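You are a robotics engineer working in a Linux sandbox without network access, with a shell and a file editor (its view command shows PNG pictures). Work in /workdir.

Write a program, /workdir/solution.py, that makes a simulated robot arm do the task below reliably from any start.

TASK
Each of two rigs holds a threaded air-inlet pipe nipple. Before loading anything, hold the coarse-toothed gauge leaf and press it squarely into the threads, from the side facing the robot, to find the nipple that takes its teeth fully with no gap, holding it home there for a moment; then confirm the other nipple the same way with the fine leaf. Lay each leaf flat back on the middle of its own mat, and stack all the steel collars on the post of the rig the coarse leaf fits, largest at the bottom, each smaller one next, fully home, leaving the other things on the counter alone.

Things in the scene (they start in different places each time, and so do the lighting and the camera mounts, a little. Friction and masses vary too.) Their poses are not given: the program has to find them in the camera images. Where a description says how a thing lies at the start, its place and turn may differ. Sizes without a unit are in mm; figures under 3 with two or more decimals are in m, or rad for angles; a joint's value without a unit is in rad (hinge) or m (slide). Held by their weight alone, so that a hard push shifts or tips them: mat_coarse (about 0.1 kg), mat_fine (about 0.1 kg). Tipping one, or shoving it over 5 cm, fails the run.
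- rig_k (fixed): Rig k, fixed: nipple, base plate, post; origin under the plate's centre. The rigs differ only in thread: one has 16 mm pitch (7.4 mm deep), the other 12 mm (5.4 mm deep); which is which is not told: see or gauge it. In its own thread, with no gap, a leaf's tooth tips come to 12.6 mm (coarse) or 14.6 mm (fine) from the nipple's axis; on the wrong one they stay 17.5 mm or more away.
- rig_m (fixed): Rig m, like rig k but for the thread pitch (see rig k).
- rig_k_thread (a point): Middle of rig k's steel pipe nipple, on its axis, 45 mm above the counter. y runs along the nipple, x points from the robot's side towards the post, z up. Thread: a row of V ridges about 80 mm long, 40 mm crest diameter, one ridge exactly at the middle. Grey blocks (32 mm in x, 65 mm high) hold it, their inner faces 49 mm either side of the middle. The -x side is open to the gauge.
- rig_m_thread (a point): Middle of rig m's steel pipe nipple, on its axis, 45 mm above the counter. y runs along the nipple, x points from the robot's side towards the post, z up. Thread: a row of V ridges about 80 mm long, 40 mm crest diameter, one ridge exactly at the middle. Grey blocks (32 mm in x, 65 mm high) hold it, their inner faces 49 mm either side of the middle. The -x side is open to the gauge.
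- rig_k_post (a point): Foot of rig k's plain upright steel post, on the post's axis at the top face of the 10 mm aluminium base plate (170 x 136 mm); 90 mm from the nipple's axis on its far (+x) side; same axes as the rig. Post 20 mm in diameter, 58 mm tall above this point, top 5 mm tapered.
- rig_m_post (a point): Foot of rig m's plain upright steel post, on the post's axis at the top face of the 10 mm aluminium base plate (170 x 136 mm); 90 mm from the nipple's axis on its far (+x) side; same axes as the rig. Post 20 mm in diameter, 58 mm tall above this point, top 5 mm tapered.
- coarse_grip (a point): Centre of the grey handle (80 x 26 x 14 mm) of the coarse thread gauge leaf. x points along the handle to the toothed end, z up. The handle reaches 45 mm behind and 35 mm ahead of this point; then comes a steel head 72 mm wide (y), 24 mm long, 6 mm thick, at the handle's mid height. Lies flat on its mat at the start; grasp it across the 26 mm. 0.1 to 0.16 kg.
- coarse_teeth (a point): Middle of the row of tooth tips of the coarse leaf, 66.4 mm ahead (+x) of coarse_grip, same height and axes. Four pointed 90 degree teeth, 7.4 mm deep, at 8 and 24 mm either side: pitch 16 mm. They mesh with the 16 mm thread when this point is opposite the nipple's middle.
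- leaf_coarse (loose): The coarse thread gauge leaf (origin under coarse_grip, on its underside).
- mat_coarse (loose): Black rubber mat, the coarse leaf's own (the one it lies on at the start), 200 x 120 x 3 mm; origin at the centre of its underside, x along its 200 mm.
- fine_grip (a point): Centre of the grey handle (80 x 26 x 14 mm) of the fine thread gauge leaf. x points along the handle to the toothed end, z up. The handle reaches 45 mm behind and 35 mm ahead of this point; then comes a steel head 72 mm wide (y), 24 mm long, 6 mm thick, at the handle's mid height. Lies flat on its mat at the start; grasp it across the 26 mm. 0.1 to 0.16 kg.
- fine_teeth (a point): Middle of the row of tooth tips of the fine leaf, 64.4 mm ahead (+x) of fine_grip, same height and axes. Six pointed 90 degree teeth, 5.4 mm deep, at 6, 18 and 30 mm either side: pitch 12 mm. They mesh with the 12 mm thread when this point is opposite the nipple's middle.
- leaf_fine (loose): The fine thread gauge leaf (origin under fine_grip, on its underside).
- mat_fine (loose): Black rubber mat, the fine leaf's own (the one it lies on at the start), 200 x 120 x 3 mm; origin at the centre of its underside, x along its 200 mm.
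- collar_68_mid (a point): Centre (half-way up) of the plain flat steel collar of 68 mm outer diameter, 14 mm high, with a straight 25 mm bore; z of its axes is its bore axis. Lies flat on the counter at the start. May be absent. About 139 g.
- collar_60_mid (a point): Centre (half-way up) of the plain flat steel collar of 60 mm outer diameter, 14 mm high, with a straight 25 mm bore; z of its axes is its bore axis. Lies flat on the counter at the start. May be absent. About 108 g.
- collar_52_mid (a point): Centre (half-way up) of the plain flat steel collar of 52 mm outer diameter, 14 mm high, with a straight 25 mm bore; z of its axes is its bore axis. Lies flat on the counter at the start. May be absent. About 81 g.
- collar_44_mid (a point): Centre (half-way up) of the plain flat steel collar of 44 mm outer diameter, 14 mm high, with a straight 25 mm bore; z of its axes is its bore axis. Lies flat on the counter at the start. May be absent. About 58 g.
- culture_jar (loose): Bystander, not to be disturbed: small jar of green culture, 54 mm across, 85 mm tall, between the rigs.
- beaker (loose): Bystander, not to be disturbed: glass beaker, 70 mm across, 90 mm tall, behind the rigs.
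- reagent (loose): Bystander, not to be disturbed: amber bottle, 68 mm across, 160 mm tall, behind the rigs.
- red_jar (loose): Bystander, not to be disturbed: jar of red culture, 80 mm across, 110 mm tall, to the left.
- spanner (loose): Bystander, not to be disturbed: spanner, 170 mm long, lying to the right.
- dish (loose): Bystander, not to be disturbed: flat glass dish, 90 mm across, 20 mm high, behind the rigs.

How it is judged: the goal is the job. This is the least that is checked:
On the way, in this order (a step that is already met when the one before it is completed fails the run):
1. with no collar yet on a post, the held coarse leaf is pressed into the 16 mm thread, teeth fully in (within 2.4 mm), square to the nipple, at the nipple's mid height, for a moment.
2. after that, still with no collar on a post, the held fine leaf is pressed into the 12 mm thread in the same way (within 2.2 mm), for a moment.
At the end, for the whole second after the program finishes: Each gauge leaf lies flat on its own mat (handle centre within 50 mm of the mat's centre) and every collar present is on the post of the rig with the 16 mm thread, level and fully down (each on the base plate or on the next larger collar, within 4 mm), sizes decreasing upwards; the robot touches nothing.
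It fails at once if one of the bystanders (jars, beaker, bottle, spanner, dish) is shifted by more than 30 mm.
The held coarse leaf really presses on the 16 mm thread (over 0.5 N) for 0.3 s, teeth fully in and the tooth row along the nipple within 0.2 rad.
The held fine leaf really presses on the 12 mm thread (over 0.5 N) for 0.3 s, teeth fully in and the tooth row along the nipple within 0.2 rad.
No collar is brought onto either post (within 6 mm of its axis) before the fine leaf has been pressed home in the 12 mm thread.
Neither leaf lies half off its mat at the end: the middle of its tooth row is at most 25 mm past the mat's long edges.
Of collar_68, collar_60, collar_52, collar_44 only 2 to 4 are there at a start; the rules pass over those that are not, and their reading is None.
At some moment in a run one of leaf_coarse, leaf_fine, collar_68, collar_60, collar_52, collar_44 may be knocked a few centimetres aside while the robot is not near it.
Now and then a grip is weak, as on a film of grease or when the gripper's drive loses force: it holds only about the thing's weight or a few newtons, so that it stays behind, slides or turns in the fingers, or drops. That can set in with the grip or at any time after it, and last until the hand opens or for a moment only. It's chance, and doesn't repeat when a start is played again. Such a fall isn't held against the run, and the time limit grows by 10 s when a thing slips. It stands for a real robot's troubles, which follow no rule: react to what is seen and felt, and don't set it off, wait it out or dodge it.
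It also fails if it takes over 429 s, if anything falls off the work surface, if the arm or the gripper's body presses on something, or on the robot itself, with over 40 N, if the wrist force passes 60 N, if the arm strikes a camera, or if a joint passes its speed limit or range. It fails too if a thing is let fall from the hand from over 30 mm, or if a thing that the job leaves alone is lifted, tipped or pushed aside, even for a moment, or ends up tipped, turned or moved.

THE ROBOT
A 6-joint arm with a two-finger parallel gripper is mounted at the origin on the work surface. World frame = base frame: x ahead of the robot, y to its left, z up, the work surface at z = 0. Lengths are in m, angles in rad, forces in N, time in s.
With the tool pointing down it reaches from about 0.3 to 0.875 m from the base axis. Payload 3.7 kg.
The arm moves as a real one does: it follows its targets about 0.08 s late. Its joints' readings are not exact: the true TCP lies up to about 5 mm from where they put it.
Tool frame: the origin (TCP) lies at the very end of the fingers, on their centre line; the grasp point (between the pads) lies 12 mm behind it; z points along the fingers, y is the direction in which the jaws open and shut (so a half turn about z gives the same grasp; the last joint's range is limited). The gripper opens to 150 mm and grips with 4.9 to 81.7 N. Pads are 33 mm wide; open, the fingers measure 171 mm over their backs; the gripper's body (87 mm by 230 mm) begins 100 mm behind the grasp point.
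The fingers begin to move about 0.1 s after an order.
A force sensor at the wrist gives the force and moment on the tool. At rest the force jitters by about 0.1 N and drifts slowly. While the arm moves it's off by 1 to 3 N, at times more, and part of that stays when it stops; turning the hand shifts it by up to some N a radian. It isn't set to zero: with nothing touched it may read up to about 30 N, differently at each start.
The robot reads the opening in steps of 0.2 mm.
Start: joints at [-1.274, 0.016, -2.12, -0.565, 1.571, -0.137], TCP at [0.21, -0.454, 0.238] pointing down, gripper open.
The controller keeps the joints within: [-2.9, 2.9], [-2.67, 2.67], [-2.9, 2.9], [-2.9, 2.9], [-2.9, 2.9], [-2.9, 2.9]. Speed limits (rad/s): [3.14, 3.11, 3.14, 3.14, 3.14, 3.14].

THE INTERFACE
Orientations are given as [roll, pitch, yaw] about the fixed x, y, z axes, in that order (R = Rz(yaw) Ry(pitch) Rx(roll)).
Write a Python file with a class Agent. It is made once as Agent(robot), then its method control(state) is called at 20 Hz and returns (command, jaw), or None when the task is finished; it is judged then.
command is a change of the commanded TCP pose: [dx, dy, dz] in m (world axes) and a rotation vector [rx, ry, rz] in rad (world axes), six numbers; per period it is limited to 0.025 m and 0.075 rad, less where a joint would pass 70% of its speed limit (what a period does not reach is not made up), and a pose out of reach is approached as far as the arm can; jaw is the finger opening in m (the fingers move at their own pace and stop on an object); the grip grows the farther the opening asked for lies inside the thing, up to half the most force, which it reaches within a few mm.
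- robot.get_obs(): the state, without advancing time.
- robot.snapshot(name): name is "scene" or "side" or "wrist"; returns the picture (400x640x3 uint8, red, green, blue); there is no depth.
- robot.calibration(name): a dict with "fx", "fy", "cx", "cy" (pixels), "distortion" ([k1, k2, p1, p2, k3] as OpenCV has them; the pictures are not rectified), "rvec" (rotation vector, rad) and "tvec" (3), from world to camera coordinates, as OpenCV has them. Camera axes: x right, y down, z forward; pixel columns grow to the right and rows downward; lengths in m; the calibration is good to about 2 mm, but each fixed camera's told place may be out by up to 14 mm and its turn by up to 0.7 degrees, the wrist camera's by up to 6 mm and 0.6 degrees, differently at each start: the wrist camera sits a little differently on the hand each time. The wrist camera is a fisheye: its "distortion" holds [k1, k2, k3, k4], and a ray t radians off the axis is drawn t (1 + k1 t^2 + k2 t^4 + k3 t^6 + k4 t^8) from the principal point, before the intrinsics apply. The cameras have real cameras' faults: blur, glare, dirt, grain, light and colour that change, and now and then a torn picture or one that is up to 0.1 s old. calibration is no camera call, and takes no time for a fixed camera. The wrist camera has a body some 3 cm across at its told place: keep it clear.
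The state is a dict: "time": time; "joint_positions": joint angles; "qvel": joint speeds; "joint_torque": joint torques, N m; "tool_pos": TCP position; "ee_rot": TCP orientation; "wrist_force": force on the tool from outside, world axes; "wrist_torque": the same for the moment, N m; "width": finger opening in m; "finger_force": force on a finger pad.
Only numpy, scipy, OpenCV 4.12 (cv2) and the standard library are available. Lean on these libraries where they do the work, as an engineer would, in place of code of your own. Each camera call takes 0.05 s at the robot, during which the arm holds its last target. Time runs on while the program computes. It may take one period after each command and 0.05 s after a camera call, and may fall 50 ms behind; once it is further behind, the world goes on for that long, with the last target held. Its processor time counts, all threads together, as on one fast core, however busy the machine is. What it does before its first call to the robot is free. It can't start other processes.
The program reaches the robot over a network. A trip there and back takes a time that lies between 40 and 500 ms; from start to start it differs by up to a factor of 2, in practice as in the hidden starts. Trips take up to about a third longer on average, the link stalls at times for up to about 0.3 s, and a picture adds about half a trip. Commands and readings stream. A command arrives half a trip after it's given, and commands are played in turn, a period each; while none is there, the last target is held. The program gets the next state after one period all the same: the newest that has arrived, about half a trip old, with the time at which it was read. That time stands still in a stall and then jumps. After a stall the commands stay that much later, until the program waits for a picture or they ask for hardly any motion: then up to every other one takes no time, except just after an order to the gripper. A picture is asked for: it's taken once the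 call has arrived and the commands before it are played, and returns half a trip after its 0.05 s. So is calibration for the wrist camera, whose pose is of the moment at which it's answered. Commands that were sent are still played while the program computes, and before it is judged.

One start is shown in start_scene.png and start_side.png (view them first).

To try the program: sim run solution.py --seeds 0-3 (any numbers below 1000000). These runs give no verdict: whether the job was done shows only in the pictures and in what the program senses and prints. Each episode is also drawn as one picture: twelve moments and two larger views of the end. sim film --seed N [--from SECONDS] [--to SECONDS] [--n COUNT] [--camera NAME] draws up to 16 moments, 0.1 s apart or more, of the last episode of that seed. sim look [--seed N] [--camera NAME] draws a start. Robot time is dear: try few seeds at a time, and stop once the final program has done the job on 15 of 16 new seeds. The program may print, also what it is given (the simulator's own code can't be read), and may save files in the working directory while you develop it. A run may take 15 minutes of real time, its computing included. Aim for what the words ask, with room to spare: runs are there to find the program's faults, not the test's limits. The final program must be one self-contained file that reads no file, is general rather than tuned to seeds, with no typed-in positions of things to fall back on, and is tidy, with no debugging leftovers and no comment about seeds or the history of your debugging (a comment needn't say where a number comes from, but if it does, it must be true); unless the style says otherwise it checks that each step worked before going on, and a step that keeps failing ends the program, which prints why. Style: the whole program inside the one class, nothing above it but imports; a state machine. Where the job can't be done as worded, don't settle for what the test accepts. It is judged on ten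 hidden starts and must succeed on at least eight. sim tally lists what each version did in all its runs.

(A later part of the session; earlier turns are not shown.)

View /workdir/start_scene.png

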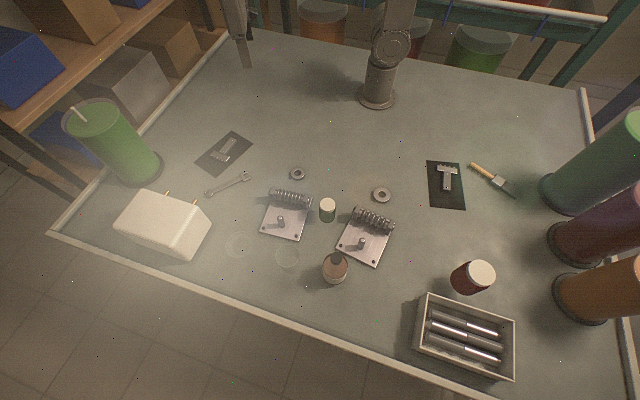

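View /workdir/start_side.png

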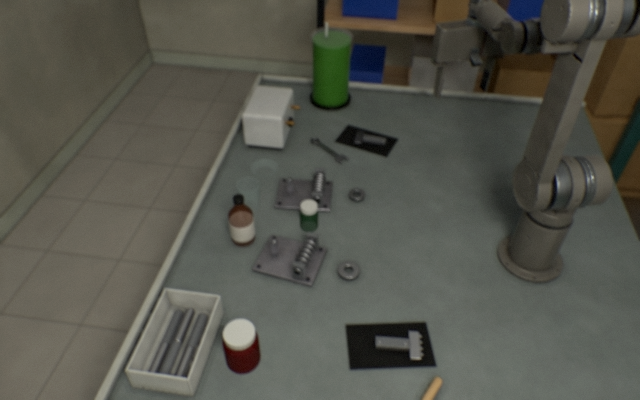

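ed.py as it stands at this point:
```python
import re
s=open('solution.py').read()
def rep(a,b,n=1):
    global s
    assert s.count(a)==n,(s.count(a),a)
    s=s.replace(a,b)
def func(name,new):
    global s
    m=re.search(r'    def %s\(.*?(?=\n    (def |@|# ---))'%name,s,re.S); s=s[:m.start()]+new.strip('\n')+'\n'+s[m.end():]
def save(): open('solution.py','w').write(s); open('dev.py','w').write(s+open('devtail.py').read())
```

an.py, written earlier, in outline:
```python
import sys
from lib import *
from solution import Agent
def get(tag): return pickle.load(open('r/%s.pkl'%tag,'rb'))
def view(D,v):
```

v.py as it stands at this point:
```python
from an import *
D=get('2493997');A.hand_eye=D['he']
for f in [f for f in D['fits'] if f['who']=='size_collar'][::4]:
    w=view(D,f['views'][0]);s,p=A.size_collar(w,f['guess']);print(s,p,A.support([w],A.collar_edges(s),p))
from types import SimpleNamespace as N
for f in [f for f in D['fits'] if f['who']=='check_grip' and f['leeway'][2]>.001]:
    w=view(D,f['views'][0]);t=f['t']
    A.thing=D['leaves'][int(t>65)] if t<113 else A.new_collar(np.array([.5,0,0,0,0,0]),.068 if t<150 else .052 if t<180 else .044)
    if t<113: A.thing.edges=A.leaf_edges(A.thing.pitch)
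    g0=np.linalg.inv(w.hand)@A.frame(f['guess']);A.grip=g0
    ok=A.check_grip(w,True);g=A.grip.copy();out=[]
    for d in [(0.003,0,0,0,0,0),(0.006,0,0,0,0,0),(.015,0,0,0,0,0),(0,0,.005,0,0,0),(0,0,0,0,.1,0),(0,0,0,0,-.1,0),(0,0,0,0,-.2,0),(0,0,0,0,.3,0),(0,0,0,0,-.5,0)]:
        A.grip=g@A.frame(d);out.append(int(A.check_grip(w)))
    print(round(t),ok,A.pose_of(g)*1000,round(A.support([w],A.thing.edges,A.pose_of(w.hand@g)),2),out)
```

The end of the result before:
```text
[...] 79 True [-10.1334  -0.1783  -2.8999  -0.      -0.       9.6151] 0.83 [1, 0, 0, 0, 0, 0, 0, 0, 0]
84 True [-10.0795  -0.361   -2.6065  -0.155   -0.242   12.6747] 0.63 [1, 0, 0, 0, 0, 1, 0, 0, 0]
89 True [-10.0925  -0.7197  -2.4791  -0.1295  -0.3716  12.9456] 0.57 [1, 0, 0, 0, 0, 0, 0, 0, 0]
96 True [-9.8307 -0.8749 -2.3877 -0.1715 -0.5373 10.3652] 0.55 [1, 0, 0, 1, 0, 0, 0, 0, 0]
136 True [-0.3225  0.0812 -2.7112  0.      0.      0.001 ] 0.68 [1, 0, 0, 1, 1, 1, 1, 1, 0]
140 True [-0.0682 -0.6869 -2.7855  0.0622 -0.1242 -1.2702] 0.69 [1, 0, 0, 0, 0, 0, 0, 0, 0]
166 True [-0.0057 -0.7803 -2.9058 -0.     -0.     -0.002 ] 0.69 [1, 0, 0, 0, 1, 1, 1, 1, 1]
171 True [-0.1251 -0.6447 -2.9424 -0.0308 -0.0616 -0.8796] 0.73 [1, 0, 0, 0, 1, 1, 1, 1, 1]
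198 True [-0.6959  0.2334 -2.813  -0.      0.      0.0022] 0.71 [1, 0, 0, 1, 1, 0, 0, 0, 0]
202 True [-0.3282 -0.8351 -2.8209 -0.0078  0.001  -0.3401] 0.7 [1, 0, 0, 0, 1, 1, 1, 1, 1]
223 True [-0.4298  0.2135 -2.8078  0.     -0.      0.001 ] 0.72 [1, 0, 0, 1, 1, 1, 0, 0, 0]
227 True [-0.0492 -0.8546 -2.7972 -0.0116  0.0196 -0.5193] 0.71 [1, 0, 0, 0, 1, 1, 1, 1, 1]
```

```bash
cd /workdir; python3 - <<'E'
import re
from ed import *
import ed
ed.s=re.sub(r'\n\n\n+(    (def|@|#))',r'\n\n\1',ed.s); save()
E
time sim run dev.py --seeds 9,7,3,5
```

```text
seed 9: ran (113.11 s, 3.73 s of it while the program computed)
  peaks (forces smoothed over 0.04 s; joint_speed as a share of its limit): {'wrist_N': 22.06, 'joint_speed': 0.4}
  printed:
      32.6 s  coarse leaf: it sits askew in the fingers
      61.7 s  coarse leaf: it sits askew in the fingers
      86.4 s  coarse leaf: it sits askew in the fingers
     111.2 s  coarse leaf: giving up after 4 tries: it sits askew in the fingers
    log 2523018 lag 0.3
seed 7: ran (237.24 s, 4.55 s of it while the program computed)
  peaks (forces smoothed over 0.04 s; joint_speed as a share of its limit): {'wrist_N': 13.85, 'joint_speed': 0.27}
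  printed:
      47.9 s  coarse leaf: gap -0.1 mm, sideways 0.1 mm, skew 0.000 rad, pressing with 9.0 N
      93.3 s  fine leaf: gap 0.2 mm, sideways 0.0 mm, skew 0.002 rad, pressing with 1.5 N
      96.0 s  fine leaf: the teeth were not pressed home
     131.8 s  fine leaf: gap 0.1 mm, sideways 0.0 mm, skew 0.001 rad, pressing with 7.6 N
     152.7 s  collars to stack: [60, 44]
     183.7 s  60 mm collar: let go 0.3 mm above its seat
     213.1 s  44 mm collar: let go -0.0 mm above its seat
     235.2 s  finished
    log 2543634 lag 0.3
seed 3: ran (289.35 s, 4.41 s of it while the program computed)
  peaks (forces smoothed over 0.04 s; joint_speed as a share of its limit): {'wrist_N': 15.17, 'joint_speed': 0.4}
  printed:
      46.2 s  coarse leaf: gap -0.5 mm, sideways -0.1 mm, skew -0.000 rad, pressing with 7.4 N
      93.7 s  fine leaf: gap -0.3 mm, sideways 0.1 mm, skew 0.001 rad, pressing with 7.5 N
     119.1 s  collars to stack: [68, 60, 52, 44]
     138.4 s  68 mm collar: it sits askew in the fingers
     177.0 s  68 mm collar: let go 0.6 mm above its seat
     207.4 s  60 mm collar: let go 0.8 mm above its seat
     237.0 s  52 mm collar: let go 0.5 mm above its seat
     263.6 s  44 mm collar: let go 0.8 mm above its seat
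     287.3 s  finished
    log 2553807 lag 0.3
seed 5: ran (149.9 s, 3.12 s of it while the program computed)
  peaks (forces smoothed over 0.04 s; joint_speed as a share of its limit): {'wrist_N': 43.61, 'joint_speed': 0.4}
  printed:
      40.6 s  coarse leaf: turned on its mat to bring it within the wrist's range
      53.7 s  coarse leaf: it sits askew in the fingers
      80.9 s  coarse leaf: it sits askew in the fingers
     112.2 s  coarse leaf: it sits askew in the fingers
     147.8 s  coarse leaf: giving up after 4 tries: it sits askew in the fingers
    log 2531551 lag 0.3
seed 3 drawn, picture: /workdir/pics/film_17_3.png
seed 5 drawn, picture: /workdir/pics/film_17_5.png
seed 7 drawn, picture: /workdir/pics/film_17_7.png
seed 9 drawn, picture: /workdir/pics/film_17_9.png
4 run

real	7m36.469s
user	0m0.035s
sys	0m0.014s
```

```bash
cd /workdir; cat > g.py <<'E'
from an import *
I=[]
for tag in sys.argv[1:]:
    D=get(tag);F=[f for f in D['fits'] if f['who']=='check_grip']
    for i in range(0,len(F),5):
        f=F[i];b=max(F[i+1:i+5],key=lambda g:g['q'])
        print(tag,'%.0f'%f['t'],'level %.2f'%f['q'],(f['pose']*1000).round(1),'free %.2f'%b['q'],(b['pose']*1000).round(1))
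        if i<10 or b['q']>f['q']+.1: I+=[pic(D,f),pic(D,b)]
tile(I[:20],4 if len(I)<=16 else 5)
E
python3 g.py 2523018 2531551 2553807 2543634
```

View /workdir/m.png

```text
2523018 33 level 0.83 [-10.4  -0.3  -2.9  -0.   -0.   -1.8] free 0.96 [-9.9  0.5  0.3 31.7 -1.1 -2.6]
2523018 62 level 0.81 [-9.7  0.4 -2.9 -0.  -0.  -6.2] free 0.94 [ -8.9   0.8  -0.4   5.1 -20.6  -5.6]
2523018 86 level 0.80 [-9.7  0.4 -2.9 -0.  -0.  -6.2] free 0.94 [ -8.9   0.8  -0.4   5.4 -21.7  -5.8]
2523018 111 level 0.81 [-9.7  0.4 -2.9 -0.  -0.  -6.3] free 0.94 [ -8.9   0.8  -0.5   6.  -21.1  -5.8]
2531551 54 level 0.68 [-9.2  0.3 -2.8  0.   0.  -3.4] free 0.92 [-10.4   0.1  -5.6  -5.   33.7  -3. ]
2531551 81 level 0.78 [-9.8  0.  -2.8 -0.  -0.  -0.2] free 0.90 [-9.3  0.3 -0.4 -2.8 -8.   0.7]
2531551 106 level 0.78 [-9.8  0.1 -2.8 -0.  -0.  -0.6] free 0.90 [-9.3  0.3 -0.4 -2.8 -6.5  0.5]
2531551 112 level 0.55 [-9.6  0.1 -2.8  0.  -0.  -0.6] free 0.76 [-9.4  0.8  3.8 14.2 27.1 -3.7]
2531551 141 level 0.78 [-10.1   0.1  -3.   -0.   -0.   -1. ] free 0.90 [ -9.5   0.2  -0.9  -5.5 -13.5   0.5]
2531551 148 level 0.60 [-9.5  0.1 -3.   0.  -0.  -1. ] free 0.72 [-9.4  0.8  3.9 13.2 27.1 -4.2]
2553807 31 level 0.92 [-9.8  0.  -3.  -0.  -0.  -0.3] free 0.96 [-9.6  0.  -1.3 -7.6  4.8 -0.1]
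2553807 35 level 0.81 [-9.3  0.  -3.  -0.   0.  -0.3] free 0.89 [ -9.6  -0.4  -3.8 -28.7   4.4   6.3]
2553807 46 level 0.63 [-9.8  0.  -3.  -0.  -0.  -0.3] free 0.66 [-9.7 -0.  -2.  -9.  11.1 -5. ]
2553807 77 level 0.91 [-9.9 -0.3 -3.3 -0.  -0.  -0.7] free 0.93 [-9.8 -0.1 -1.7 -1.4 10.7 -1.5]
2553807 83 level 0.72 [-9.4 -0.3 -3.3 -0.   0.  -0.7] free 0.88 [ -9.6  -0.2  -2.1 -28.2  27.3   3.1]
2553807 94 level 0.63 [-9.7 -0.3 -3.3 -0.   0.  -0.7] free 0.65 [-9.6 -0.  -2.7  1.4  5.8 -7.9]
2553807 134 level 0.81 [ 0.8 -0.2 -2.8 -0.   0.   0. ] free 0.85 [ 1.5 -0.1 -1.1 -4.5 -5.3  0. ]
2553807 138 level 0.58 [ 0.8 -0.2 -2.8 -0.   0.   0. ] free 0.71 [  3.5   0.9   3.3  10.9 -42.1   0.1]
2553807 163 level 0.78 [ 1.1 -0.  -2.8 -0.   0.   0. ] free 0.81 [  0.1  -0.3  -4.2 -13.8  41.4   0.1]
2553807 167 level 0.61 [ 0.9 -0.  -2.8 -0.   0.   0. ] free 0.71 [  2.8   0.7   1.7  14.9 -20.4   0.1]
2553807 193 level 0.78 [ 0.6 -0.2 -2.9 -0.   0.   0. ] free 0.81 [ 1.3 -0.2 -1.2 -6.5 -4.2  0. ]
2553807 198 level 0.59 [ 0.7 -0.2 -2.9 -0.   0.   0. ] free 0.71 [-0.8  0.5 -4.  -4.5 58.1  0.1]
2553807 223 level 0.73 [ 0.3  0.4 -2.9 -0.   0.   0. ] free 0.77 [  3.7   0.8   3.7  10.8 -57.8   0.1]
2553807 229 level 0.63 [ 0.4  0.4 -2.9 -0.   0.   0. ] free 0.69 [-1.8  0.4 -5.1 13.4 97.4 -0.3]
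2553807 252 level 0.64 [ 0.8  0.3 -2.9 -0.   0.   0. ] free 0.68 [ 0.4  0.4 -2.1  6.7 41.1 -0.1]
2553807 256 level 0.63 [ 0.8  0.3 -2.9 -0.   0.   0. ] free 0.67 [-1.2  0.3 -4.2  5.1 90.3 -0.1]
2543634 31 level 0.78 [-9.4  0.4 -3.  -0.  -0.   0. ] free 0.94 [-9.7  0.4  2.8  1.2 65.9  2. ]
2543634 36 level 0.70 [-9.   0.4 -3.  -0.  -0.   0. ] free 0.75 [-10.    0.6   5.7 -38.5 137.8  -9.4]
2543634 48 level 0.61 [-9.9  0.3 -3.   0.  -0.   0. ] free 0.72 [ -8.7   0.3  -5.3   2.  -83.8  -2.8]
2543634 78 level 0.87 [-9.7 -0.3 -3.  -0.  -0.  -0.8] free 0.96 [-9.6  0.3  0.2 22.7 15.9 -3.7]
2543634 83 level 0.67 [-9.5 -0.3 -3.  -0.  -0.  -0.8] free 0.81 [-9.6  0.4 -3.5 -2.9  2.9 -4.8]
2543634 93 level 0.58 [-12.7  -0.3  -3.   -0.    0.   -0.8] free 0.66 [-11.9   0.3  -5.8  15.1 -72.6  -3.9]
2543634 116 level 0.89 [-10.3  -0.5  -3.2  -0.   -0.    2.9] free 0.96 [-10.3   0.1   0.7  17.2  42.   -1.6]
2543634 121 level 0.61 [-9.9 -0.5 -3.2 -0.  -0.   2.9] free 0.82 [ -9.6   0.2  -6.   -5.6 -43.1   0.5]
2543634 132 level 0.59 [-10.4  -0.5  -3.2  -0.   -0.    2.9] free 0.66 [ -9.5   0.2  -5.3   2.7 -72.1  -2. ]
2543634 168 level 0.79 [ 0.4  0.1 -3.  -0.   0.   0. ] free 0.81 [  0.3  -0.   -2.8 -13.6  10.4   0. ]
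2543634 174 level 0.65 [ 0.4  0.1 -3.  -0.   0.   0. ] free 0.76 [  2.5   0.9   1.6   4.6 -29.1   0. ]
2543634 199 level 0.59 [ 0.4  0.3 -3.  -0.   0.   0. ] free 0.66 [ 0.1  0.4 -1.5 -6.4 47.9  0.1]
2543634 203 level 0.67 [ 0.7  0.3 -3.   0.   0.   0. ] free 0.68 [ 0.4  0.3 -3.1 12.9 21.4 -0. ]
```

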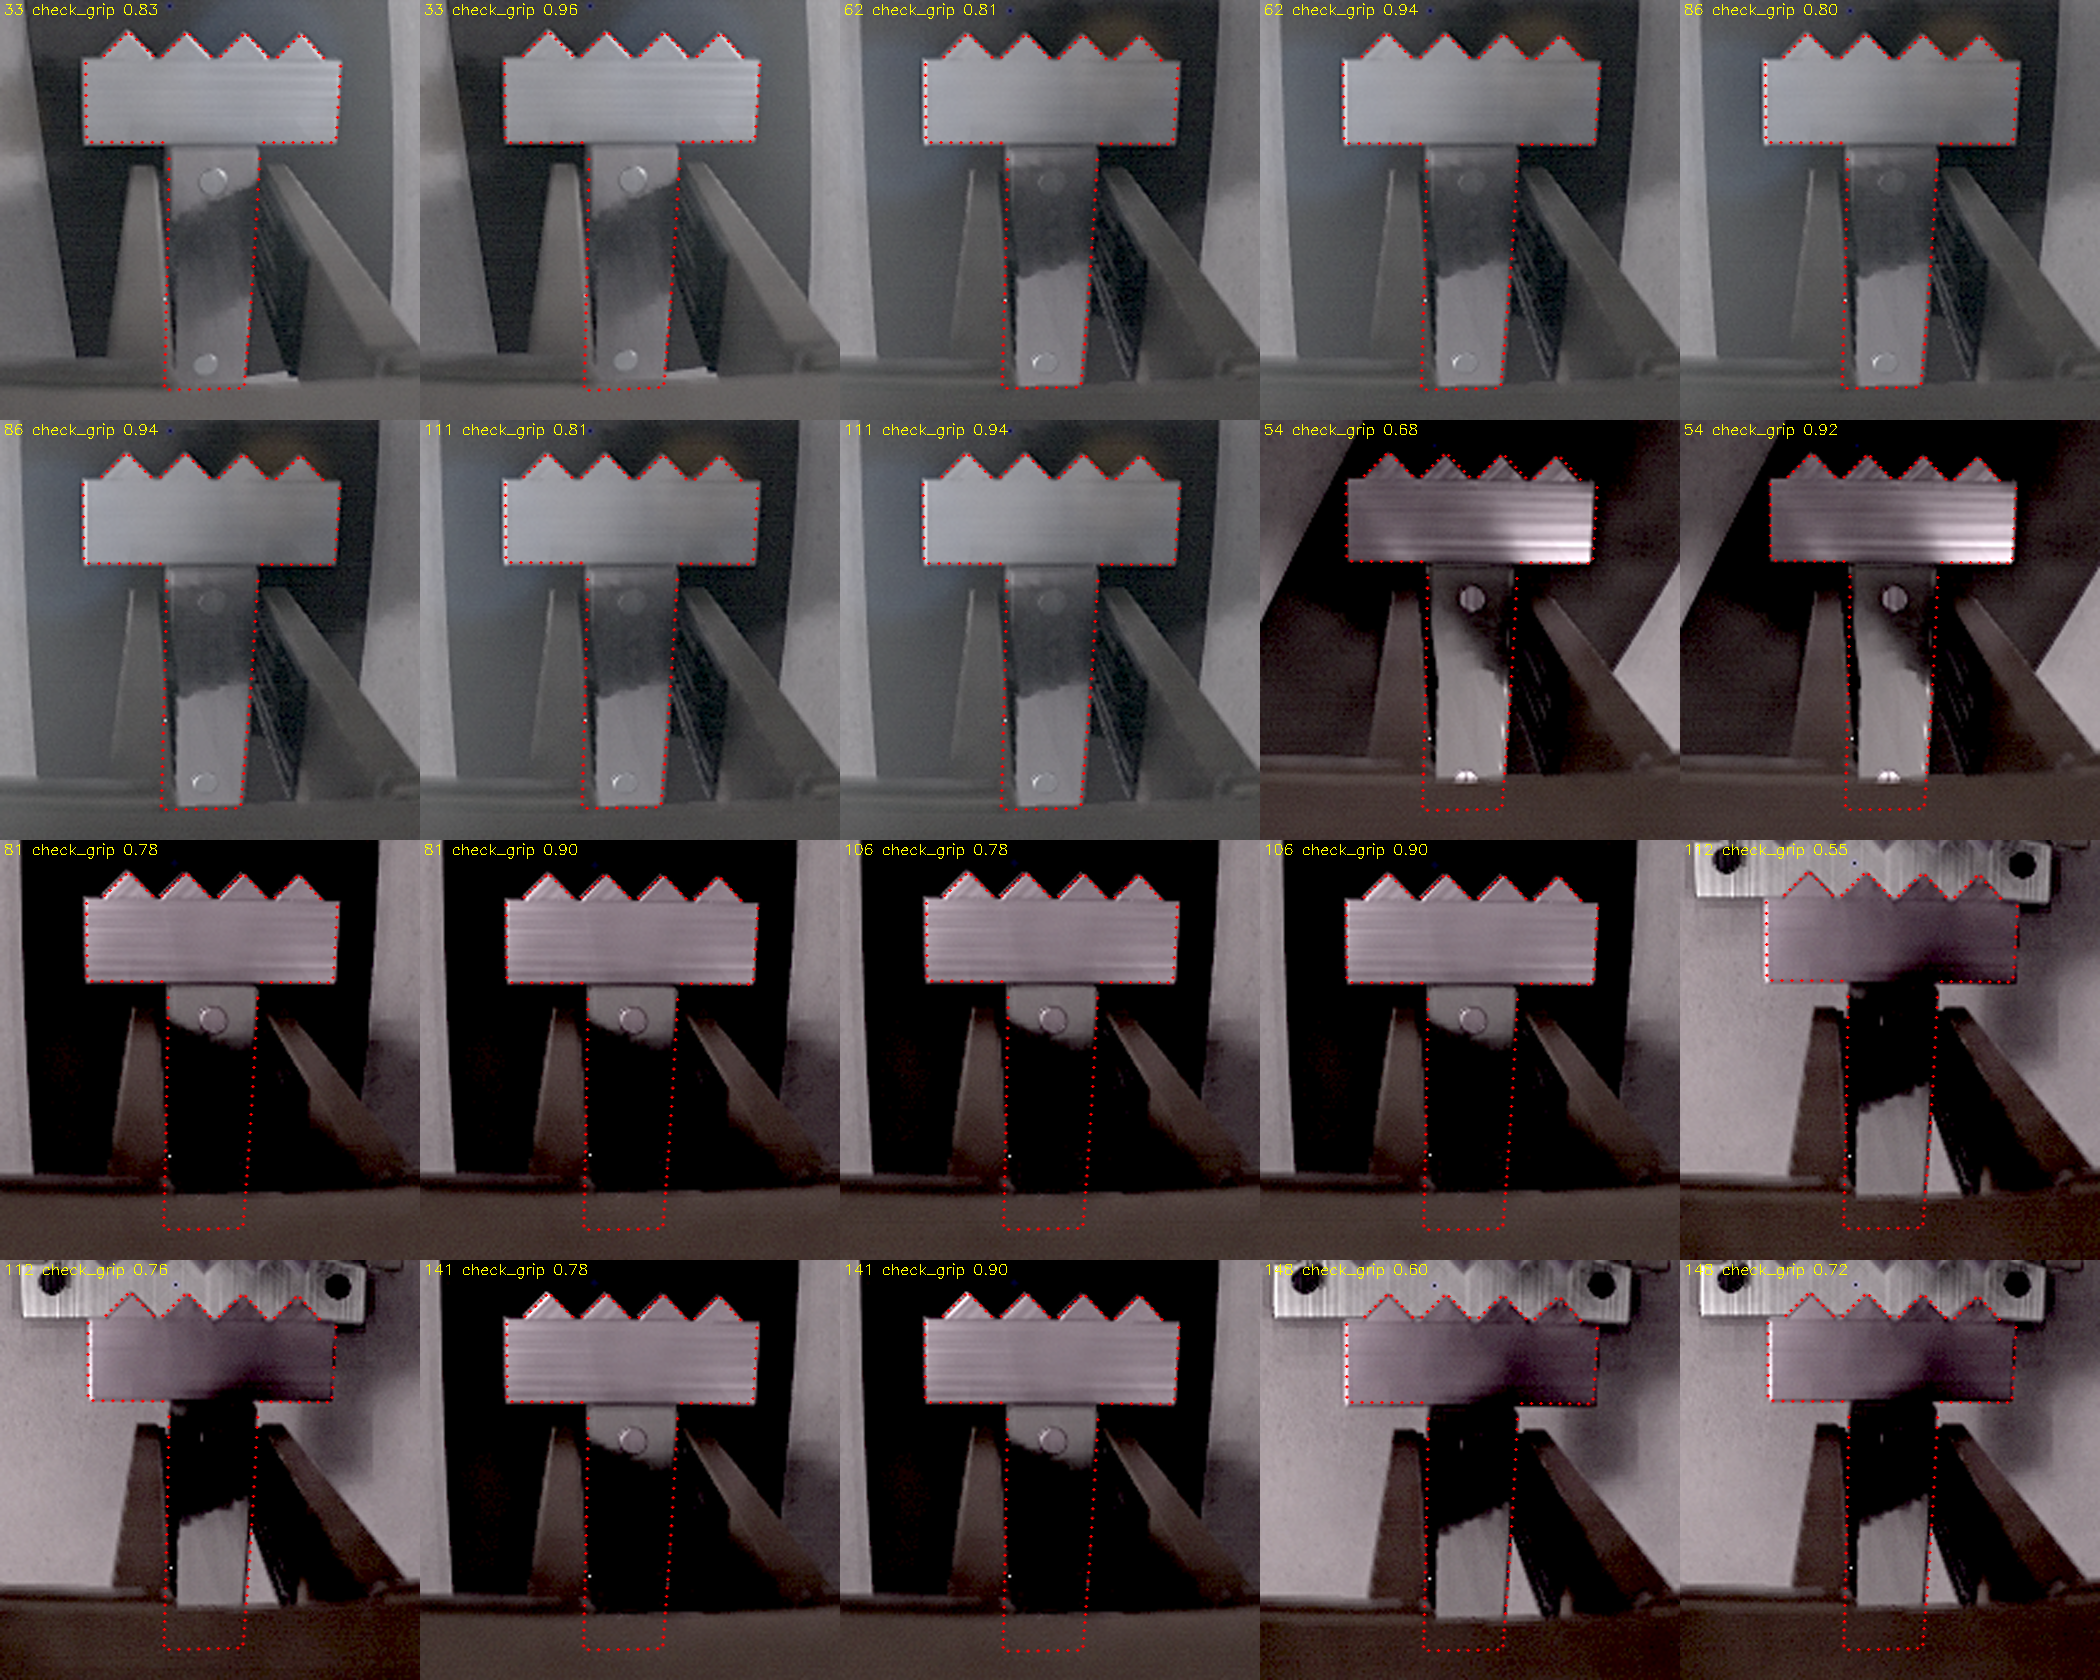

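```bash
cd /workdir; cat > v.py <<'E'
from an import *
from scipy.optimize import least_squares
def sag(w,edges,pose):
    e=edges[edges[:,0]>A.HEAD_END+.001]; e=e[e[:,0]<e[:,0].max()-.0001]
    pose=np.array(pose);tot=0
    for reach in (2.5,1.5):
        m=A.match_edges(w,e,pose,reach)
        P=A.on(pose,e[:,:3]);J=((A.project(w,P+[0,0,.001])-A.project(w,P))*m.normal).sum(1)
        X=np.c_[J,e[:,4]*e[:,3]>0,e[:,4]*e[:,3]<0]
        x=least_squares(lambda x:np.r_[(X@x-m.offset)*np.sqrt(m.strength),x[0]*.02],np.zeros(3),loss='soft_l1',f_scale=.2).x
        pose[2]+=x[0]/1000;tot+=x[0]
    return tot
for tag in '2523018 2531551 2553807 2543634'.split():
    D=get(tag);F=[f for f in D['fits'] if f['who']=='check_grip'][::5]
    print(tag,[(round(f['t']),round(float(sag(view(D,f['views'][0]),f['edges'],f['pose'])),1),round(float(sag(view(D,f['views'][0]),f['edges'],f['pose']+[0,0,.004,0,0,0])),1)) for f in F if len(f['edges'])>100])
D=get('2531551');L=D['log']
Fz=np.array([l['wrist_force'] for l in L]);k=np.linalg.norm(Fz-np.median(Fz,0),axis=1);j=k.argmax()
print(D['names'])
for l in L[j-30:j+25:2]: print(round(l['time'],2),l['name'],l['at'].round(4),l['tool_pos'][2].round(4),l['wrist_force'].round(1),l['width'],round(l['finger_force'],1))
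D=get('2543634');L=D['log']
for l in L[::4]:
    if 88<l['time']<95: print(round(l['time'],2),l['name'],l['at'].round(4),l['tool_pos'].round(4),l['wrist_force'].round(1),l['width'],round(l['finger_force'],1))
E
python3 v.py; python3 an.py 2531551 0 82 measure,measure_mat
```

View /workdir/m.png

```text
2523018 [(33, 0.5, -3.5), (62, 1.6, -2.5), (86, 1.6, -2.4), (111, 1.5, -2.5)]
2531551 [(54, -4.6, -8.7), (81, 2.6, -1.4), (106, 2.5, -1.4), (112, 2.4, -1.6), (141, 2.6, -1.4), (148, 0.9, -3.1)]
2553807 [(31, 0.3, -3.7), (35, 0.5, -3.5), (46, -2.4, -4.7), (77, 0.8, -3.1), (83, 0.9, -3.1), (94, 2.4, -1.7)]
2543634 [(31, 1.8, -2.2), (36, -1.1, -5.1), (48, 2.0, -1.8), (78, 0.5, -3.5), (83, -3.4, -7.1), (93, 1.1, -2.0), (116, 0.1, -3.8), (121, -1.5, -4.6), (132, 3.5, -0.4)]
[(0, 'survey'), (12.3167, 'inspect_rigs'), (20.5583, 'choose'), (20.5583, 'locate'), (23.6083, 'grasp'), (32.8583, 'turn_leaf'), (40.6167, 'locate'), (42.1667, 'grasp'), (53.7083, 'set_down'), (70.55, 'locate'), (71.8583, 'grasp'), (80.925, 'set_down'), (95.625, 'locate'), (96.9833, 'grasp'), (106.2417, 'gauge'), (112.1583, 'set_down'), (129.8333, 'locate'), (131.3833, 'grasp'), (141.3333, 'gauge'), (147.8167, 'failed')]
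66.49 set_down [0.378  0.248  0.0188 0.5478] 0.0216 [  0.2 -10.3  -2.5] 0.025578 40.9
66.61 set_down [0.378  0.248  0.0181 0.5478] 0.0208 [  0.6 -10.5  -2.6] 0.025578 40.8
66.71 set_down [0.378  0.248  0.0174 0.5478] 0.0201 [  0.9 -10.2  -2.7] 0.025578 40.8
66.81 set_down [0.378  0.248  0.0167 0.5478] 0.0194 [  0.5 -10.4  -2.5] 0.025578 40.8
66.91 set_down [0.378  0.248  0.016  0.5478] 0.0188 [  0.6 -10.2  -2.8] 0.025578 40.9
67.0 set_down [0.378  0.248  0.0153 0.5478] 0.0181 [  0.5 -10.2  -2.7] 0.025578 40.9
67.1 set_down [0.378  0.248  0.0146 0.5478] 0.0174 [  0.3 -10.2  -2.9] 0.025578 40.9
67.21 set_down [0.378  0.248  0.0139 0.5478] 0.0167 [  0.2 -10.   -2.6] 0.025578 40.8
67.3 set_down [0.378  0.248  0.0132 0.5478] 0.016 [  0.6 -10.6  -2.5] 0.025578 40.9
67.41 set_down [0.378  0.248  0.0125 0.5478] 0.0153 [  0.5 -10.3  -2.5] 0.025578 40.8
67.51 set_down [0.378  0.248  0.0118 0.5478] 0.0146 [  0.7 -10.1  -2.9] 0.025578 40.9
67.6 set_down [0.378  0.248  0.0111 0.5478] 0.0139 [  0.6 -10.1  -2.2] 0.025578 40.8
67.7 set_down [0.3779 0.248  0.0133 0.5478] 0.0133 [ -1.2 -10.9   1.4] 0.025578 40.9
67.81 set_down [0.3779 0.248  0.0133 0.5478] 0.013 [ -7.9 -14.4  14. ] 0.025578 40.9
67.89 set_down [0.3779 0.248  0.0133 0.5478] 0.0128 [-12.3 -16.8  23.2] 0.025578 40.9
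67.99 set_down [0.3779 0.248  0.0133 0.5478] 0.0126 [-19.1 -20.3  35.8] 0.025578 40.9
68.11 set_down [0.3779 0.248  0.0133 0.5478] 0.013 [  0.  -10.6   5. ] 0.025578 40.9
68.21 set_down [0.3779 0.248  0.0133 0.5478] 0.0132 [  0.8 -10.3   1.3] 0.025578 40.9
68.3 set_down [0.3779 0.248  0.0133 0.5478] 0.0131 [  0.1 -10.5   4.3] 0.025578 40.9
68.4 set_down [0.3779 0.248  0.0133 0.5478] 0.0131 [ -1.  -11.    5.9] 0.025578 40.9
68.5 set_down [0.3779 0.248  0.0133 0.5478] 0.0131 [ -0.7 -11.    5.6] 0.025578 40.9
68.6 set_down [0.3779 0.248  0.0133 0.5478] 0.0131 [ -0.8 -10.9   5.5] 0.025578 40.9
68.7 set_down [0.3779 0.248  0.0133 0.5478] 0.0131 [ -0.9 -10.9   5.4] 0.025578 40.9
68.81 set_down [0.3779 0.248  0.0133 0.5478] 0.0126 [  0.7 -10.   -1.6] 0.034104 0.0
68.9 set_down [0.3779 0.248  0.0133 0.5478] 0.0126 [  1.  -10.4  -1.4] 0.035728 0.0
68.99 set_down [0.3779 0.248  0.0133 0.5478] 0.0126 [  0.7 -10.4  -1.7] 0.035931 0.0
69.09 set_down [0.3779 0.248  0.0146 0.5478] 0.0128 [ 0.6 -9.9 -1.8] 0.035931 0.0
69.21 set_down [0.3779 0.248  0.0178 0.5478] 0.013 [  0.5 -10.1  -1.7] 0.035931 0.0
88.17 gauge [ 0.5116  0.2448  0.0431 -0.1526] [0.5111 0.2452 0.0438] [ 0.8 -6.3 -0.4] 0.025781000000000002 23.8
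88.38 gauge [ 0.5122  0.2448  0.0431 -0.1526] [0.5114 0.245  0.0433] [ 0.9 -6.1 -0.5] 0.025781000000000002 23.8
88.56 gauge [ 0.5128  0.2447  0.0431 -0.1526] [0.5118 0.2449 0.0432] [ 1.2 -6.3 -0.6] 0.025781000000000002 23.8
88.76 gauge [ 0.5133  0.2446  0.0431 -0.1526] [0.5124 0.2448 0.0431] [ 1.1 -6.2 -0.9] 0.025781000000000002 23.8
88.97 gauge [ 0.5139  0.2445  0.0431 -0.1525] [0.513  0.2447 0.0431] [ 0.7 -6.2 -0.5] 0.025781000000000002 23.8
89.17 gauge [ 0.5145  0.2444  0.0431 -0.1525] [0.5136 0.2446 0.0431] [ 0.8 -6.2 -0.8] 0.025781000000000002 23.8
89.37 gauge [ 0.5151  0.2444  0.0431 -0.1525] [0.5141 0.2445 0.0431] [ 1.1 -6.  -0.4] 0.025781000000000002 23.8
89.58 gauge [ 0.5157  0.2443  0.0431 -0.1525] [0.5148 0.2444 0.0431] [ 0.9 -6.  -0.4] 0.025781000000000002 23.8
89.77 gauge [ 0.5163  0.2442  0.0431 -0.1525] [0.5153 0.2444 0.0431] [ 1.3 -5.9 -0.5] 0.025781000000000002 23.8
89.97 gauge [ 0.5169  0.2441  0.0431 -0.1525] [0.5159 0.2443 0.0431] [ 0.6 -6.2 -1. ] 0.025781000000000002 23.8
90.17 gauge [ 0.5175  0.244   0.0431 -0.1525] [0.5165 0.2442 0.0431] [ 0.6 -6.3 -0.9] 0.025781000000000002 23.8
90.38 gauge [ 0.5181  0.244   0.0431 -0.1524] [0.5171 0.2441 0.0431] [ 0.7 -6.  -0.7] 0.025781000000000002 23.8
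90.57 gauge [ 0.5187  0.2439  0.0431 -0.1524] [0.5177 0.2441 0.0431] [ 0.8 -6.3 -0.8] 0.025781000000000002 23.8
90.77 gauge [ 0.5192  0.2438  0.0431 -0.1524] [0.5183 0.244  0.0432] [ 1.  -6.1 -0.6] 0.025781000000000002 23.8
90.97 gauge [ 0.5198  0.2437  0.0431 -0.1524] [0.5189 0.2439 0.0432] [ 0.9 -6.1 -0.6] 0.025781000000000002 23.8
91.17 gauge [ 0.5204  0.2436  0.0431 -0.1524] [0.5194 0.2438 0.0432] [ 0.9 -6.4 -0.9] 0.025781000000000002 23.8
91.37 gauge [ 0.521   0.2436  0.0431 -0.1524] [0.5197 0.2437 0.043 ] [-0.5 -5.8 -0.3] 0.025781000000000002 23.8
91.58 gauge [ 0.5216  0.2435  0.0431 -0.1524] [0.5204 0.2436 0.043 ] [-0.9 -6.3 -1. ] 0.025781000000000002 23.8
91.78 gauge [ 0.5222  0.2434  0.0432 -0.1523] [0.5212 0.2435 0.0431] [-0.8 -6.5 -0.6] 0.025781000000000002 23.8
91.97 gauge [ 0.5222  0.2434  0.0432 -0.1523] [0.5218 0.2434 0.0432] [-0.8 -6.7 -1. ] 0.025781000000000002 23.8
92.17 gauge [ 0.5222  0.2434  0.0432 -0.1523] [0.5223 0.2434 0.0432] [-1.1 -6.7 -0.6] 0.025781000000000002 23.8
92.38 gauge [ 0.5222  0.2434  0.0432 -0.1523] [0.5223 0.2434 0.0432] [-0.7 -6.7 -0.3] 0.025781000000000002 23.8
92.58 gauge [ 0.5222  0.2434  0.0432 -0.1523] [0.5223 0.2434 0.0432] [-1.  -6.8 -0.4] 0.025781000000000002 23.8
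92.77 gauge [ 0.5222  0.2434  0.0432 -0.1523] [0.5223 0.2434 0.0432] [-1.1 -6.7 -0.7] 0.025781000000000002 23.8
92.97 gauge [ 0.5222  0.2434  0.0432 -0.1523] [0.5223 0.2434 0.0432] [-0.9 -7.  -0.6] 0.025781000000000002 23.8
93.17 gauge [ 0.5222  0.2434  0.0432 -0.1523] [0.5223 0.2434 0.0432] [-0.9 -6.7 -0.7] 0.025781000000000002 23.8
93.86 gauge [ 0.5218  0.2435  0.0432 -0.1524] [0.5223 0.2434 0.0432] [-0.9 -6.8 -0.6] 0.025781000000000002 23.8
94.07 gauge [ 0.519   0.2439  0.0432 -0.153 ] [0.5223 0.2434 0.0432] [-0.9 -6.8 -0.5] 0.025781000000000002 23.8
94.27 gauge [ 0.5155  0.2445  0.0433 -0.1536] [0.5215 0.2432 0.0428] [ 0.9 -6.3 -0.9] 0.025781000000000002 23.8
94.46 gauge [ 0.5133  0.2448  0.0433 -0.1541] [0.5178 0.2438 0.0427] [ 0.3 -5.7 -1. ] 0.025781000000000002 23.8
94.66 gauge [ 0.5132  0.2449  0.047  -0.1541] [0.5146 0.2446 0.0432] [ 0.9 -6.3 -0.8] 0.025781000000000002 23.8
94.86 gauge [ 0.5132  0.2449  0.0591 -0.1541] [0.5133 0.2449 0.0436] [ 0.9 -6.4 -1.2] 0.025781000000000002 23.8
survey@0 inspect_rigs@12 choose@21 locate@21 grasp@24 turn_leaf@33 locate@41 grasp@42 set_down@54 locate@71 grasp@72 set_down@81 locate@96 grasp@97 gauge@106 set_down@112 locate@130 grasp@131 gauge@141 failed@148
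  23.6 measure_mat          q=0.99 [378.1 248.    2.1  -0.9  -2.8 547.9] d [ 0.1  0.   2.1 -0.9 -2.8 18.7]
  23.6 measure              q=0.94 [  409.    280.8     4.9     0.2    -0.4 -2574.7] d [ -0.5  -1.9  -0.1   0.2  -0.4 -33.1]
  42.2 measure_mat          q=0.99 [377.9 248.    2.   -1.2  -2.  547.8] d [-0.1 -0.1 -0.1 -1.2 -2.  -0.1]
  42.2 measure              q=0.95 [  383.4   256.4     4.8     0.2    -0.4 -2108.1] d [-1.7  0.9 -0.1  0.2 -0.4 33.5]
  71.9 measure_mat          q=0.98 [377.9 247.9   1.7  -0.2  -2.5 548.3] d [-0.1 -0.1 -0.3 -0.2 -2.5  0.5]
  71.9 measure              q=0.94 [369.1 242.6   4.6  -0.1  -0.6 546.2] d [  0.7   1.4  -0.1  -0.1  -0.6 -12.2]
force 38.4 turn_leaf 31.9
force 68.0 set_down 43.9
force 93.3 set_down 30.6
force 127.5 set_down 25.7
```

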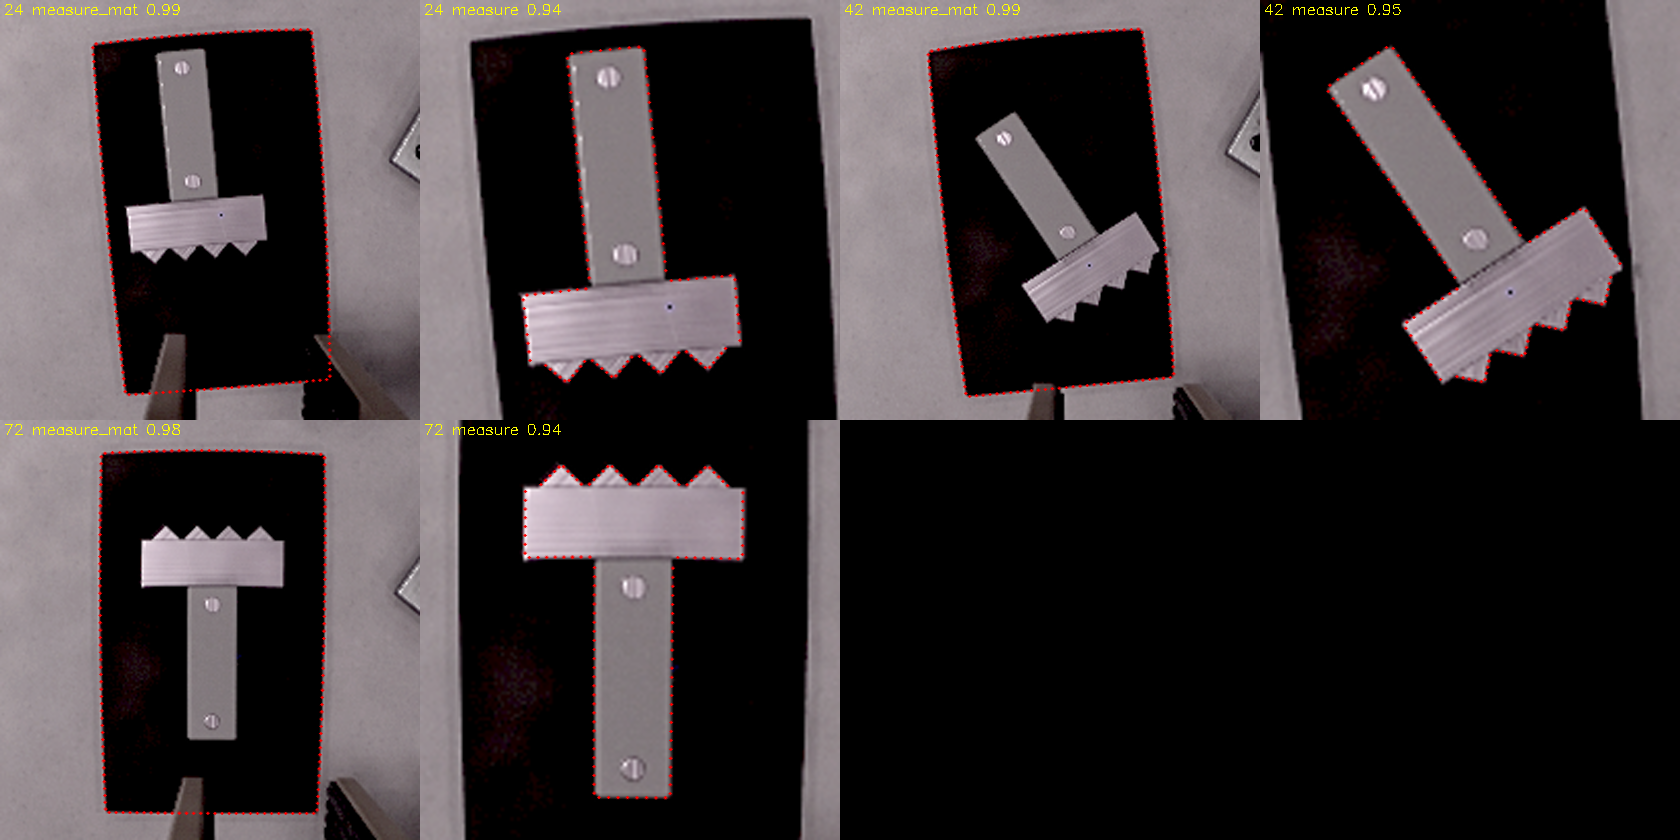

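```bash
cd /workdir; cat > ff.py <<'E'
from an import *
for tag in sys.argv[1:]:
    D=get(tag);last=None;print(tag)
    for l in D['log']:
        k=(round(l['finger_force']/3),l['held'])
        if k!=last and l['held'] and (last[1] or l['finger_force']<39): print('  ',round(l['time'],2),l['name'],round(l['finger_force'],1),round(l['width'],4),l['tool_pos'])
        last=k
E
python3 ff.py 2523018 2531551 2553807 2543634; cat > v.py <<'E'
from an import *
for tag in '2523018 2531551 2553807 2543634 2493997'.split():
    D=get(tag)
    for r in D['rigs']: print(tag,r.pitch,A.apply(np.linalg.inv(A.frame(r.pose)),D['by'][0][0][:3])[:2],A.apply(np.linalg.inv(A.frame(r.pose)),D['by'][1][0][:3])[:2])
E
python3 v.py
```

```text
2523018
2531551
   53.12 grasp 14.4 0.026 [0.3779 0.2477 0.0228]
   53.17 grasp 9.7 0.026 [0.3781 0.2478 0.0256]
   53.22 grasp 41.1 0.0256 [0.3783 0.2479 0.028 ]
2553807
2543634
   77.42 grasp 26.0 0.0258 [0.4066 0.4477 0.022 ]
   77.47 grasp 24.1 0.0258 [0.4067 0.4479 0.0244]
2523018 0.016 [-0.121  -0.1651] [0.1421 0.0116]
2523018 0.012 [-0.1745  0.0364] [0.0996 0.1955]
2531551 0.016 [0.0249 0.1563] [0.1245 0.2572]
2531551 0.012 [ 0.1213 -0.1166] [ 0.2332 -0.0295]
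2553807 0.016 [-0.0326  0.1279] [0.125  0.1857]
2553807 0.012 [ 0.0547 -0.255 ] [ 0.2036 -0.1774]
2543634 0.012 [-0.0265 -0.2233] [ 0.1348 -0.167 ]
2543634 0.016 [-0.0795  0.1359] [0.0825 0.1901]
2493997 0.012 [-0.0377 -0.1373] [ 0.1206 -0.1186]
2493997 0.016 [0.0324 0.1357] [0.1884 0.1688]
```

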